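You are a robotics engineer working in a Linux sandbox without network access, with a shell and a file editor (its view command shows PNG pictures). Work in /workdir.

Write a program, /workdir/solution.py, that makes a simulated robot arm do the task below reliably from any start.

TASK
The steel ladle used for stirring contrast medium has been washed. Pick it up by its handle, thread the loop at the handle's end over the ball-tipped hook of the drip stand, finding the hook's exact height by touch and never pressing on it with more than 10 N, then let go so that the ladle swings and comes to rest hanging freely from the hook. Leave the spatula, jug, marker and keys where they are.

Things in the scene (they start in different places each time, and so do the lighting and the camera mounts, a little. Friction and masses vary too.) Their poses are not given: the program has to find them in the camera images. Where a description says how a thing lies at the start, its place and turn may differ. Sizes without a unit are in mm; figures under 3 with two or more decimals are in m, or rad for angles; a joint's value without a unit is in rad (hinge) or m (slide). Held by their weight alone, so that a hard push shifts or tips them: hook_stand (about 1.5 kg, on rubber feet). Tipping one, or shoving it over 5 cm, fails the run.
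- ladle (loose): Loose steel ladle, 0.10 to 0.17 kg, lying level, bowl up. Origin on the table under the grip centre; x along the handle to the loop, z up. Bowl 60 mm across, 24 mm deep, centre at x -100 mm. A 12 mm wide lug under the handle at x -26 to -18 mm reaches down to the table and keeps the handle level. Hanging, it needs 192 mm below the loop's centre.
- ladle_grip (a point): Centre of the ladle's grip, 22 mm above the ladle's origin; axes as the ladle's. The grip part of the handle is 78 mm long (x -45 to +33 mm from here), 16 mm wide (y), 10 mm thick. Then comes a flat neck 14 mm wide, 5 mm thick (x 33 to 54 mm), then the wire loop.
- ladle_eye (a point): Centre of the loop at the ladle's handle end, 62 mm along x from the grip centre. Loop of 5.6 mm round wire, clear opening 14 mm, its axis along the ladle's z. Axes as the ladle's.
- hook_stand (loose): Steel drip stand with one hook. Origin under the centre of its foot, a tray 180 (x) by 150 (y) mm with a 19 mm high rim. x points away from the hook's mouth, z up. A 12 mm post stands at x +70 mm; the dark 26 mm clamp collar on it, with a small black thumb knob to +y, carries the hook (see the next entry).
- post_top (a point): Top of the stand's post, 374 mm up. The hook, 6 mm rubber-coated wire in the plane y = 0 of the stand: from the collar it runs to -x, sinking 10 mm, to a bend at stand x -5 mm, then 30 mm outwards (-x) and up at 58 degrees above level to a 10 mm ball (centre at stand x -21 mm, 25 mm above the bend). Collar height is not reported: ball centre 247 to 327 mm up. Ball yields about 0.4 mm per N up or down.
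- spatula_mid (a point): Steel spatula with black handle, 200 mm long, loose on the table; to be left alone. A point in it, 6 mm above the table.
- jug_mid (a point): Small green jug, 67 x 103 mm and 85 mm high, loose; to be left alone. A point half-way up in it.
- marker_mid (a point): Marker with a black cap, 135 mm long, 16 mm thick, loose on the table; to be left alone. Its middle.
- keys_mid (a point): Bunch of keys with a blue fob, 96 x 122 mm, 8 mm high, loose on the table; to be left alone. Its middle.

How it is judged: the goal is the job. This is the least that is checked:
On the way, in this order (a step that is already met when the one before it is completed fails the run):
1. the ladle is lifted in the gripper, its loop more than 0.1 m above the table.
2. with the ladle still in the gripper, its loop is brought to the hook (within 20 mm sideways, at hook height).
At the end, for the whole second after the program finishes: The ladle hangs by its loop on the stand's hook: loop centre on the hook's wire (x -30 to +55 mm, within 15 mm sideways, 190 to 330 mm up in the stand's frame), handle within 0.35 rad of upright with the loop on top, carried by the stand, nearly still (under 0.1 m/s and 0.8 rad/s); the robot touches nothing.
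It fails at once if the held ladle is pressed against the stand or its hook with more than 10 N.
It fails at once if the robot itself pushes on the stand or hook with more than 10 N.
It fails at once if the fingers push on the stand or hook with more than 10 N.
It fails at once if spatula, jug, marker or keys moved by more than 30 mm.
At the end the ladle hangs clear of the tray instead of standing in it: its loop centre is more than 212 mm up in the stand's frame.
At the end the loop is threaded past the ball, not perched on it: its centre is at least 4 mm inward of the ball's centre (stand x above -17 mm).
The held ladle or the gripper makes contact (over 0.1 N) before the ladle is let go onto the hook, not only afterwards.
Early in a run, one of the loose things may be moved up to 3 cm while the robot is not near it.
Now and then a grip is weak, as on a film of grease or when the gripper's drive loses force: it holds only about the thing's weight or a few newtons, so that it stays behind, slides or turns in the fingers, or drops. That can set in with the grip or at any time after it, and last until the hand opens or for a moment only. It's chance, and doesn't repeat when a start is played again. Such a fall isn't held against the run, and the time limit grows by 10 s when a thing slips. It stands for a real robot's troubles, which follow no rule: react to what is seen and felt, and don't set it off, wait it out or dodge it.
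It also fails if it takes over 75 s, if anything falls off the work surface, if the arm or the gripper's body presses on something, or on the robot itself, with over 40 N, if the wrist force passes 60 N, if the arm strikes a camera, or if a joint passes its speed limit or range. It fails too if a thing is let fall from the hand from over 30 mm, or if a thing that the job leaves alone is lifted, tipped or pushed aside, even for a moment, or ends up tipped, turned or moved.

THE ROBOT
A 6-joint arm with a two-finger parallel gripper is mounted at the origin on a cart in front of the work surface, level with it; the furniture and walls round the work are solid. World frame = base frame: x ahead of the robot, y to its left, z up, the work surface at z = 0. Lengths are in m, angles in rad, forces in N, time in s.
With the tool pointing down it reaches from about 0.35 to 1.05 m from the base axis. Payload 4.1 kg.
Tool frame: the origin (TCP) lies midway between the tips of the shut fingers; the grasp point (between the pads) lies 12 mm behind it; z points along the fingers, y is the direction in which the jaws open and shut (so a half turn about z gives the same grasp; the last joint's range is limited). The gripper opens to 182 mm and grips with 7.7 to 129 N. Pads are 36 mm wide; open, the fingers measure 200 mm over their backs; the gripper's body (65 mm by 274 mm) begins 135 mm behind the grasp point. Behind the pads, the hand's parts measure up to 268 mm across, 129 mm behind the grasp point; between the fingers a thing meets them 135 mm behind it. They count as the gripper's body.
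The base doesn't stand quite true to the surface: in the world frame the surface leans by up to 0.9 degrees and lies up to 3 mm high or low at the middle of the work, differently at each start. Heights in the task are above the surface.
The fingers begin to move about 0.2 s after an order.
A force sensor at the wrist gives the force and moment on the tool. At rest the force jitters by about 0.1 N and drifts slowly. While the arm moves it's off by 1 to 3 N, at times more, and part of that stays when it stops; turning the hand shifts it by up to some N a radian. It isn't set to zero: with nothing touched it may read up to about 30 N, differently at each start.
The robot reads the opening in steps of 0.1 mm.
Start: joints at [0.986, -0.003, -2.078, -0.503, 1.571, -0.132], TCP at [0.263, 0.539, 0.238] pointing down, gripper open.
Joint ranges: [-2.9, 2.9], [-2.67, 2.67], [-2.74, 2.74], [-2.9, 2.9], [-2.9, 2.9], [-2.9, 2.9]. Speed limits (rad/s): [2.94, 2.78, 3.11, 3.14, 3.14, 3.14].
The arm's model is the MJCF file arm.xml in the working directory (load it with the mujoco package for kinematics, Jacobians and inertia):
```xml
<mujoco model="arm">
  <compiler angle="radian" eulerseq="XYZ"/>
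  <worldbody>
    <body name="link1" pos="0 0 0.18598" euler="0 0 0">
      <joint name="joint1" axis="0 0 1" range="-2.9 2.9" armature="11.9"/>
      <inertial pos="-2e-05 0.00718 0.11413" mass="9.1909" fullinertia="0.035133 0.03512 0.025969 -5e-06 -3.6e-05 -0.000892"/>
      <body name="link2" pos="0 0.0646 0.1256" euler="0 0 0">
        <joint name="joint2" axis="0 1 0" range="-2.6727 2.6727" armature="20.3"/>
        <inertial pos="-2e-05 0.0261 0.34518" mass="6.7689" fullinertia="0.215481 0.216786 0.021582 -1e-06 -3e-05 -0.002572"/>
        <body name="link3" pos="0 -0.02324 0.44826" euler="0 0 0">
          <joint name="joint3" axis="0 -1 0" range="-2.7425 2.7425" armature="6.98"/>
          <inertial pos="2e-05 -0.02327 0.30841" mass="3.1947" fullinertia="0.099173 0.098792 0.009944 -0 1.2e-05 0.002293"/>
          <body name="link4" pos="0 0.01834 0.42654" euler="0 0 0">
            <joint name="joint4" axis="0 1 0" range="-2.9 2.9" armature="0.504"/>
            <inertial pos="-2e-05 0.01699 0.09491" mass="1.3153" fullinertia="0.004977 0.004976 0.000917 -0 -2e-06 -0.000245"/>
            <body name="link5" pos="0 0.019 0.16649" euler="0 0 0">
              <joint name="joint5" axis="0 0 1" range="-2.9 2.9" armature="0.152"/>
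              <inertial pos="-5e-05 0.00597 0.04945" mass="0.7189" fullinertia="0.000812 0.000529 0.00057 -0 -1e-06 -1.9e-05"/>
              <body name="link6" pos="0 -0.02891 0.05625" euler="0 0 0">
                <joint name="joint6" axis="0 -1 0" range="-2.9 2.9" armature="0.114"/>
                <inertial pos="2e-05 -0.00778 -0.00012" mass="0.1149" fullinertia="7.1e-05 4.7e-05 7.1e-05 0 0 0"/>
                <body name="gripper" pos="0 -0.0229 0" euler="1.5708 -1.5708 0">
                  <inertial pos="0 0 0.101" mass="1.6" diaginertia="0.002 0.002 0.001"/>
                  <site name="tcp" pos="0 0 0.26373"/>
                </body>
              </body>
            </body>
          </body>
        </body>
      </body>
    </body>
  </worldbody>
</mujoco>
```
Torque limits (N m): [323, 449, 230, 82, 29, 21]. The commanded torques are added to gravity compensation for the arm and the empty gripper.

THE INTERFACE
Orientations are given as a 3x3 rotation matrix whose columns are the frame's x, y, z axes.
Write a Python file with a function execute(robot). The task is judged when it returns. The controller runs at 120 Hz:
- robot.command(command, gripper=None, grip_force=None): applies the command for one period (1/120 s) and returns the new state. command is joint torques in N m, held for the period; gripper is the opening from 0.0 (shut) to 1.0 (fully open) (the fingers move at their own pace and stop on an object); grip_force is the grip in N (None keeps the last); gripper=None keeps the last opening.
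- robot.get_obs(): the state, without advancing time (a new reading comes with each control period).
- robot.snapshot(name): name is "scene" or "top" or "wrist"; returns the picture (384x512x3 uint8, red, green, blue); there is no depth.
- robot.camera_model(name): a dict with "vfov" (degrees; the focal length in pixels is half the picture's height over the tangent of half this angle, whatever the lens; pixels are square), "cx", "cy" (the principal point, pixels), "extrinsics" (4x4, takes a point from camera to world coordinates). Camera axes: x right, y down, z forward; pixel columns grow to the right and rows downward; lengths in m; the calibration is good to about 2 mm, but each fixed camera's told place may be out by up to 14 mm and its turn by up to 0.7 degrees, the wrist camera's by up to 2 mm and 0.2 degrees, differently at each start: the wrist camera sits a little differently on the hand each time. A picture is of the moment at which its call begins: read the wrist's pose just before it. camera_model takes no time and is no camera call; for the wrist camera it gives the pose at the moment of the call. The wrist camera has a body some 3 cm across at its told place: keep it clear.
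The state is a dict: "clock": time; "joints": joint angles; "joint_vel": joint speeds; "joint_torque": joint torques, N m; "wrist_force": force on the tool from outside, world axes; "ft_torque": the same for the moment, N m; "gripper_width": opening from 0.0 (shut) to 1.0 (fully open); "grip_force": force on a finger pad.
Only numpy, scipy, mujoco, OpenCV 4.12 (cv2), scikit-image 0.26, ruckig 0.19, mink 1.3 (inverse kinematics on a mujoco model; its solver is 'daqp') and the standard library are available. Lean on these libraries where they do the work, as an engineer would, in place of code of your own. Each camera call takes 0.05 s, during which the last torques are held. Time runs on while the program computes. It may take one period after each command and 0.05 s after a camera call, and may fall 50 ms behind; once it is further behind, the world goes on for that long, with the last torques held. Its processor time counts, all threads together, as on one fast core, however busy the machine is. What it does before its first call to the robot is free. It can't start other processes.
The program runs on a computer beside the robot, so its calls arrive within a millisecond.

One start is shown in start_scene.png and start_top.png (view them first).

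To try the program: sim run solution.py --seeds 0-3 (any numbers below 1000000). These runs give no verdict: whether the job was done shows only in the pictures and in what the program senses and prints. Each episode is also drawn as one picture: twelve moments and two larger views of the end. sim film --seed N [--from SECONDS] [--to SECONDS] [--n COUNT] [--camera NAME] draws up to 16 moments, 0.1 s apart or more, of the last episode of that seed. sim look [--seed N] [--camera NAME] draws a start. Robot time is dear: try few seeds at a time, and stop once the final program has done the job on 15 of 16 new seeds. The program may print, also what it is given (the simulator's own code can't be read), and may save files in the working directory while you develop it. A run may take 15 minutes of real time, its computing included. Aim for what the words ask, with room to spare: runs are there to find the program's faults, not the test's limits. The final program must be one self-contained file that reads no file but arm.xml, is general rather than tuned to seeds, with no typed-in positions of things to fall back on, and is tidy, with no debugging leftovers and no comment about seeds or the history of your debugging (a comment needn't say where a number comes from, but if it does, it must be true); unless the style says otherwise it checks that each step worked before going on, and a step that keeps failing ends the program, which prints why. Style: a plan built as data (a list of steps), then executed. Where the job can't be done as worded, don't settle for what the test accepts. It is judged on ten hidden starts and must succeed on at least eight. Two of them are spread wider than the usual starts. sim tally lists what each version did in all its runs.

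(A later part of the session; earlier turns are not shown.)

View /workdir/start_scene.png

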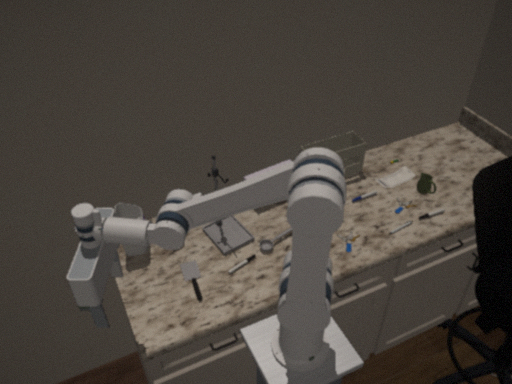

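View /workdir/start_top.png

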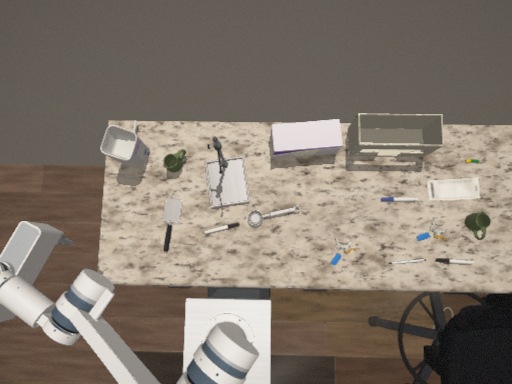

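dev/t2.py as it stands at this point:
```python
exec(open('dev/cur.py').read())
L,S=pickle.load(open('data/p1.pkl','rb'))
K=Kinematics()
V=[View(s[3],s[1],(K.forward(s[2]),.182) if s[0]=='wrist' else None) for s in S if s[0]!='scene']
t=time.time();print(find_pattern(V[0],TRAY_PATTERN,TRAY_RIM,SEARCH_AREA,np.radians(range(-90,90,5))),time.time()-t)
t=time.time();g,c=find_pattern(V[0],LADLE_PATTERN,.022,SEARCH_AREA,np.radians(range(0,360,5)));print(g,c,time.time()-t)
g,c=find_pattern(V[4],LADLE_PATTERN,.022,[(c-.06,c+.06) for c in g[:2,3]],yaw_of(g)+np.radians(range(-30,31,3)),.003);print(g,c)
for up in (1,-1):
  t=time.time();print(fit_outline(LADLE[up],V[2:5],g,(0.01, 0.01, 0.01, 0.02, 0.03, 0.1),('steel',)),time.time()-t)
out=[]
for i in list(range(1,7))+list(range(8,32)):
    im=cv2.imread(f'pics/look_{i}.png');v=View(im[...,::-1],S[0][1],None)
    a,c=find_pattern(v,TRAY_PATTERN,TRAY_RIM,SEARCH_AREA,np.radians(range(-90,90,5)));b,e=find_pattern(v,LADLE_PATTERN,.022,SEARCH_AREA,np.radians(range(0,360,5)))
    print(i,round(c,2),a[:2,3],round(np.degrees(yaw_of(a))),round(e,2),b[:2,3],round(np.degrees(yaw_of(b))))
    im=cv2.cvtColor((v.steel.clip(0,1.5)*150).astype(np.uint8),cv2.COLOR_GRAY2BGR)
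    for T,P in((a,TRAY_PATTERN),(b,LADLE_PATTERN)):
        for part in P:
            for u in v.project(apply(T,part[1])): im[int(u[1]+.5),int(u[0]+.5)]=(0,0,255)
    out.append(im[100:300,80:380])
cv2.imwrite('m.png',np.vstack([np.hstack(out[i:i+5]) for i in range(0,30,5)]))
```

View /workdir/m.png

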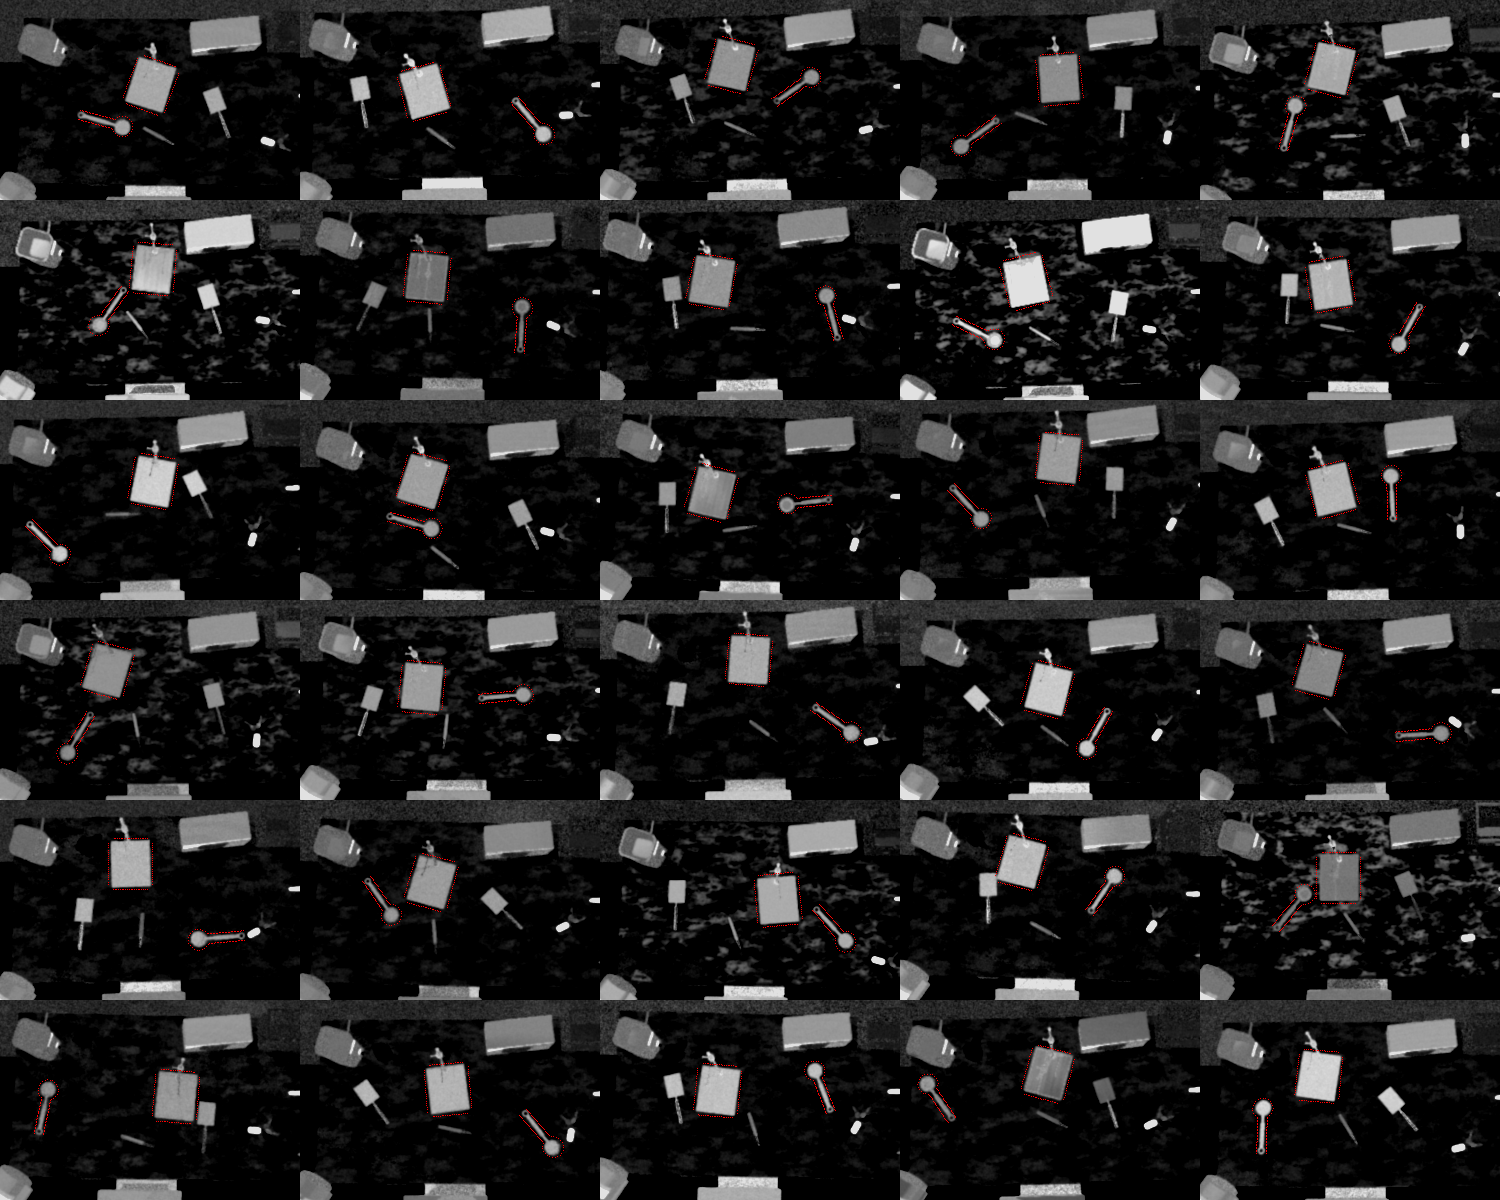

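```bash
cd /workdir; cat > dev/t3.py <<'E'
exec(open('dev/cur.py').read())
import sys
rng=np.random.default_rng(int(sys.argv[1]))
home=np.array([0.986, -0.003, -2.078, -0.503, 1.571, -0.132])
def dur(path): return max((np.abs(np.diff(path,axis=0)).max(0)*30/JOINT_SPEED))
for it in range(int(sys.argv[2])):
    j=Job.__new__(Job);K=j.kinematics=Kinematics();K.mount_camera(pose([.0815,-.0095,-.244]))
    j.stand=pose([rng.uniform(.5,.7),rng.uniform(-.16,.18),0],rng.uniform(-.45,.45)*Z);K.place('stand',j.stand)
    j.hook=j.stand@pose([BALL_X,0,rng.uniform(.247,.327)]);j.table_height=0
    while 1:
        j.ladle=pose([rng.uniform(.36,.57),rng.choice([-1,1])*rng.uniform(.12,.42),.022],rng.uniform(-np.pi,np.pi)*Z)
        p=apply(inverse(j.stand)@j.ladle,np.linspace(BOWL,EYE,9))
        if np.linalg.norm((abs(p[:,:2])-TRAY_HALF).clip(0),axis=1).min()>.05:break
    s='st %s %4.0f la %s %4.0f'%(j.stand[:2,3].round(2),np.degrees(yaw_of(j.stand)),j.ladle[:2,3].round(2),np.degrees(yaw_of(j.ladle)))
    try:
        t0=time.time();q=j.choose_grasp();t1=time.time()
        q0=K.solve(pose((j.stand[0,3]-.07,j.stand[1,3]-.09,.444))@TOOL_DOWN,STRETCHED)
        s+=' tilt %2.0f br %2d'%(np.degrees(j.tilt),np.sign(q[4]))
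        p1=K.route(q0,q,.182);t2=time.time()
        g=grasp_pose(j.ladle,j.tilt,0);held=inverse(g)@j.ladle;q=K.trace(q,[pose(HOVER*Z)@g])[-1]
        a,qh=min(islice(j.hang_options(held),8),key=lambda o:o[0].awkwardness()+.04*np.linalg.norm(o[1]-q));t3=time.time()
        p2=K.route(q,qh,.016,held);t4=time.time()
        P=np.array([K.forward(x)[:3,3] for x in p2])
        print(s,np.degrees([a.twist,a.roll,a.release_pitch]).round(),'cpu',np.diff([t0,t1,t2,t3,t4]).round(2),'dur %.1f %.1f'%(dur(p1),dur(p2)),'gap %.3f %.3f'%(K.clearances(p1,.182).min(),K.clearances(p2,.016,held).min()),P.min(0).round(2),P.max(0).round(2))
    except StepFailed as e: print(s,'FAIL',e)
E
OMP_NUM_THREADS=1 python dev/t3.py 0 50
```

```text
st [ 0.63 -0.07]  -24 la [0.53 0.3 ]   83 tilt 25 br  1 [-10.   0.  82.] cpu [0.13 0.07 0.04 0.14] dur 1.8 2.2 gap 0.013 0.025 [0.49 0.03 0.13] [0.55 0.27 0.31]
st [0.61 0.16]   16 la [ 0.4  -0.28]  -72 tilt 25 br  1 [10.  0. 82.] cpu [0.15 0.   0.04 0.14] dur 0.6 2.5 gap 0.041 0.025 [ 0.29 -0.25  0.13] [0.5  0.15 0.39]
st [ 0.58 -0.15]  -19 la [0.5 0.3]  -42 FAIL no grasp from which the ladle can be hung
st [0.7  0.17]   10 la [0.5  0.16]   80 FAIL no grasp from which the ladle can be hung
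st [ 0.61 -0.05]   -1 la [ 0.56 -0.23]   26 FAIL no grasp from which the ladle can be hung
st [0.56 0.04]   -8 la [ 0.55 -0.31] -150 tilt 25 br  1 [-10.  -4.  82.] cpu [0.27 0.08 0.08 0.14] dur 1.7 2.6 gap 0.041 0.015 [ 0.16 -0.29  0.13] [0.57 0.11 0.43]
st [0.67 0.11]  -13 la [ 0.37 -0.22] -126 FAIL no grasp from which the ladle can be hung
st [0.59 0.11]  -14 la [ 0.42 -0.32] -108 tilt 25 br  1 [-5.  0. 82.] cpu [0.08 0.   0.03 0.31] dur 0.6 2.8 gap 0.041 0.025 [ 0.21 -0.3   0.13] [0.51 0.18 0.33]
st [ 0.69 -0.04]  -20 la [ 0.55 -0.41]   -0 FAIL no grasp from which the ladle can be hung
st [0.59 0.05]   26 la [ 0.46 -0.35]   -1 FAIL no grasp from which the ladle can be hung
st [0.61 0.11]   -4 la [0.55 0.41] -175 FAIL no grasp from which the ladle can be hung
st [0.67 0.17]   24 la [ 0.56 -0.37]   -7 FAIL no grasp from which the ladle can be hung
st [0.55 0.11]   22 la [0.37 0.3 ] -170 tilt 25 br -1 [ 0.  0. 82.] cpu [0.22 0.07 0.03 0.14] dur 3.0 1.3 gap 0.041 0.025 [0.4  0.1  0.13] [0.42 0.31 0.24]
st [ 0.64 -0.15]   13 la [0.56 0.14]  123 tilt 12 br  1 [ 0.  0. 82.] cpu [0.55 0.07 0.04 0.13] dur 1.5 2.5 gap -0.013 0.025 [ 0.42 -0.14  0.13] [0.57 0.12 0.34]
st [ 0.51 -0.04]   -4 la [0.48 0.19]  140 FAIL no grasp from which the ladle can be hung
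st [ 0.55 -0.12]  -11 la [ 0.48 -0.36]   22 tilt 12 br  1 [10.  8. 82.] cpu [0.83 0.   0.1  0.13] dur 0.4 3.0 gap 0.042 0.025 [ 0.26 -0.42  0.13] [ 0.45 -0.08  0.41]
st [ 0.56 -0.02]   16 la [0.56 0.29]   34 tilt  0 br  1 [15. 12. 75.] cpu [1.41 0.07 0.33 0.13] dur 0.9 2.8 gap 0.043 0.025 [ 0.36 -0.15  0.13] [0.54 0.27 0.4 ]
st [ 0.67 -0.11]   -5 la [ 0.37 -0.37]  -30 FAIL no grasp from which the ladle can be hung
st [ 0.67 -0.16]   -7 la [0.5  0.33]  160 tilt 25 br  1 [ 5.  4. 82.] cpu [0.42 0.08 0.16 0.17] dur 1.5 2.7 gap 0.041 0.025 [ 0.42 -0.11  0.13] [0.55 0.32 0.32]
st [0.53 0.13]  -23 la [ 0.45 -0.27]  172 tilt 25 br -1 [ 0.  0. 82.] cpu [0.23 0.07 0.02 0.14] dur 2.1 2.0 gap 0.040 0.025 [ 0.37 -0.27  0.13] [0.48 0.22 0.25]
st [ 0.66 -0.05]  -12 la [ 0.55 -0.22]  178 FAIL no grasp from which the ladle can be hung
st [ 0.56 -0.1 ]   20 la [0.5  0.41]  153 FAIL no grasp from which the ladle can be hung
st [0.65 0.13]  -13 la [ 0.5  -0.17]  -38 tilt 25 br  1 [-5.  0. 82.] cpu [0.61 0.   0.03 0.14] dur 0.3 2.5 gap 0.041 0.023 [ 0.35 -0.15  0.13] [0.54 0.2  0.36]
st [0.68 0.03]    4 la [0.47 0.28] -148 FAIL no grasp from which the ladle can be hung
st [0.7  0.03]  -25 la [0.57 0.22] -112 FAIL no grasp from which the ladle can be hung
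st [ 0.63 -0.09]    4 la [0.56 0.14]   -0 tilt 12 br  1 [20. 12. 82.] cpu [0.9  0.07 0.42 0.13] dur 1.1 2.8 gap 0.041 0.025 [ 0.41 -0.09  0.13] [0.54 0.14 0.36]
st [ 0.65 -0.1 ]   -6 la [ 0.51 -0.24]  134 FAIL no grasp from which the ladle can be hung
st [0.59 0.15]   14 la [ 0.39 -0.14] -155 FAIL no grasp from which the ladle can be hung
st [0.67 0.06]   -0 la [ 0.5  -0.33]  -14 tilt 25 br  1 [15.  4. 68.] cpu [0.83 0.   0.25 0.14] dur 0.3 2.4 gap 0.041 0.025 [ 0.36 -0.33  0.13] [0.55 0.08 0.32]
st [0.6  0.11]  -21 la [ 0.4  -0.36]   -4 tilt 12 br  1 [-5.  0. 82.] cpu [0.95 0.   0.03 0.13] dur 0.5 4.4 gap 0.042 0.025 [ 0.37 -0.36  0.13] [0.59 0.19 0.6 ]
st [ 0.7 -0.1]   24 la [0.46 0.3 ]   56 FAIL no grasp from which the ladle can be hung
st [ 0.68 -0.14]   17 la [0.43 0.42]  101 tilt 25 br  1 [-20.   8.  68.] cpu [1.6  0.07 0.42 0.13] dur 1.6 2.5 gap 0.041 0.025 [ 0.43 -0.13  0.13] [0.56 0.39 0.31]
st [ 0.6  -0.02]   19 la [ 0.51 -0.36]  -64 tilt 12 br  1 [ 0.  0. 82.] cpu [0.08 0.   0.02 0.15] dur 0.3 2.9 gap 0.042 0.025 [ 0.42 -0.42  0.13] [ 0.54 -0.02  0.44]
st [ 0.66 -0.08]   -7 la [0.47 0.15]  -33 tilt 25 br  1 [10.  4. 82.] cpu [0.62 0.07 0.07 0.13] dur 0.6 2.0 gap 0.041 0.025 [ 0.35 -0.04  0.13] [0.57 0.18 0.43]
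st [0.5  0.09]   18 la [ 0.51 -0.41]  124 tilt 35 br -1 [ 0.  0. 82.] cpu [0.3  0.07 0.03 0.13] dur 1.6 1.4 gap 0.034 0.025 [ 0.37 -0.44  0.14] [0.55 0.09 0.23]
st [0.58 0.17]   24 la [0.52 0.39]   -9 tilt 12 br  1 [ 5.  4. 82.] cpu [0.4  0.07 0.04 0.14] dur 1.2 3.2 gap 0.042 0.025 [0.33 0.15 0.13] [0.49 0.4  0.44]
st [0.67 0.08]  -11 la [0.48 0.24] -153 FAIL no grasp from which the ladle can be hung
st [ 0.6  -0.01]   -4 la [ 0.39 -0.4 ]   66 tilt 12 br  1 [10.  8. 82.] cpu [0.78 0.   0.1  0.2 ] dur 0.8 3.0 gap 0.042 0.025 [ 0.37 -0.43  0.13] [0.48 0.01 0.38]
st [0.66 0.14]    4 la [0.51 0.37]   12 tilt 25 br  1 [-15.  -4.  75.] cpu [0.53 0.07 0.17 0.13] dur 0.9 3.0 gap 0.041 0.025 [0.41 0.2  0.13] [0.54 0.36 0.33]
st [0.66 0.18]   -8 la [0.44 0.35]  -22 tilt 25 br  1 [-5.  0. 75.] cpu [0.64 0.   0.1  0.13] dur 0.3 2.6 gap 0.041 0.019 [0.26 0.2  0.13] [0.63 0.44 0.41]
st [ 0.62 -0.12]   12 la [0.4  0.29]   -6 tilt 25 br  1 [-5.  0. 82.] cpu [0.75 0.08 0.07 0.13] dur 1.2 2.6 gap 0.041 0.025 [ 0.33 -0.1   0.13] [0.56 0.29 0.37]
st [ 0.68 -0.13]   10 la [0.4  0.32]  -49 tilt 25 br  1 [-10.   4.  68.] cpu [1.17 0.07 0.38 0.13] dur 0.8 2.8 gap 0.041 0.025 [ 0.36 -0.11  0.13] [0.61 0.35 0.47]
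st [0.57 0.16]  -16 la [0.37 0.39]  104 tilt 25 br  1 [ 0.  0. 82.] cpu [0.39 0.07 0.03 0.13] dur 1.1 2.1 gap 0.041 0.024 [0.35 0.23 0.13] [0.46 0.36 0.32]
st [ 0.61 -0.08]    3 la [ 0.51 -0.34]   53 tilt 12 br  1 [ 5.  4. 82.] cpu [0.07 0.   0.04 0.14] dur 0.5 3.1 gap 0.042 0.025 [ 0.45 -0.41  0.13] [ 0.49 -0.06  0.46]
st [ 0.62 -0.13]  -13 la [0.44 0.4 ] -125 FAIL no grasp from which the ladle can be hung
st [0.62 0.08]  -19 la [0.51 0.39]  -57 tilt 12 br  1 [-5. -4. 82.] cpu [0.63 0.07 0.04 0.15] dur 2.1 2.6 gap 0.042 0.025 [0.49 0.16 0.13] [0.58 0.41 0.29]
st [0.55 0.12]    4 la [ 0.41 -0.13]   29 tilt 25 br  1 [-20.   0.  82.] cpu [0.53 0.   0.06 0.14] dur 0.3 4.8 gap 0.041 0.025 [ 0.18 -0.17  0.13] [0.5  0.17 0.5 ]
st [0.54 0.17]  -20 la [ 0.44 -0.19]   90 tilt 25 br -1 [ 0.  0. 82.] cpu [0.58 0.   0.02 0.14] dur 1.4 1.9 gap 0.034 0.021 [ 0.39 -0.22  0.13] [0.44 0.25 0.25]
st [0.63 0.09]  -22 la [0.47 0.13] -110 FAIL no grasp from which the ladle can be hung
st [ 0.69 -0.1 ]   18 la [ 0.44 -0.26]  117 FAIL no grasp from which the ladle can be hung
```

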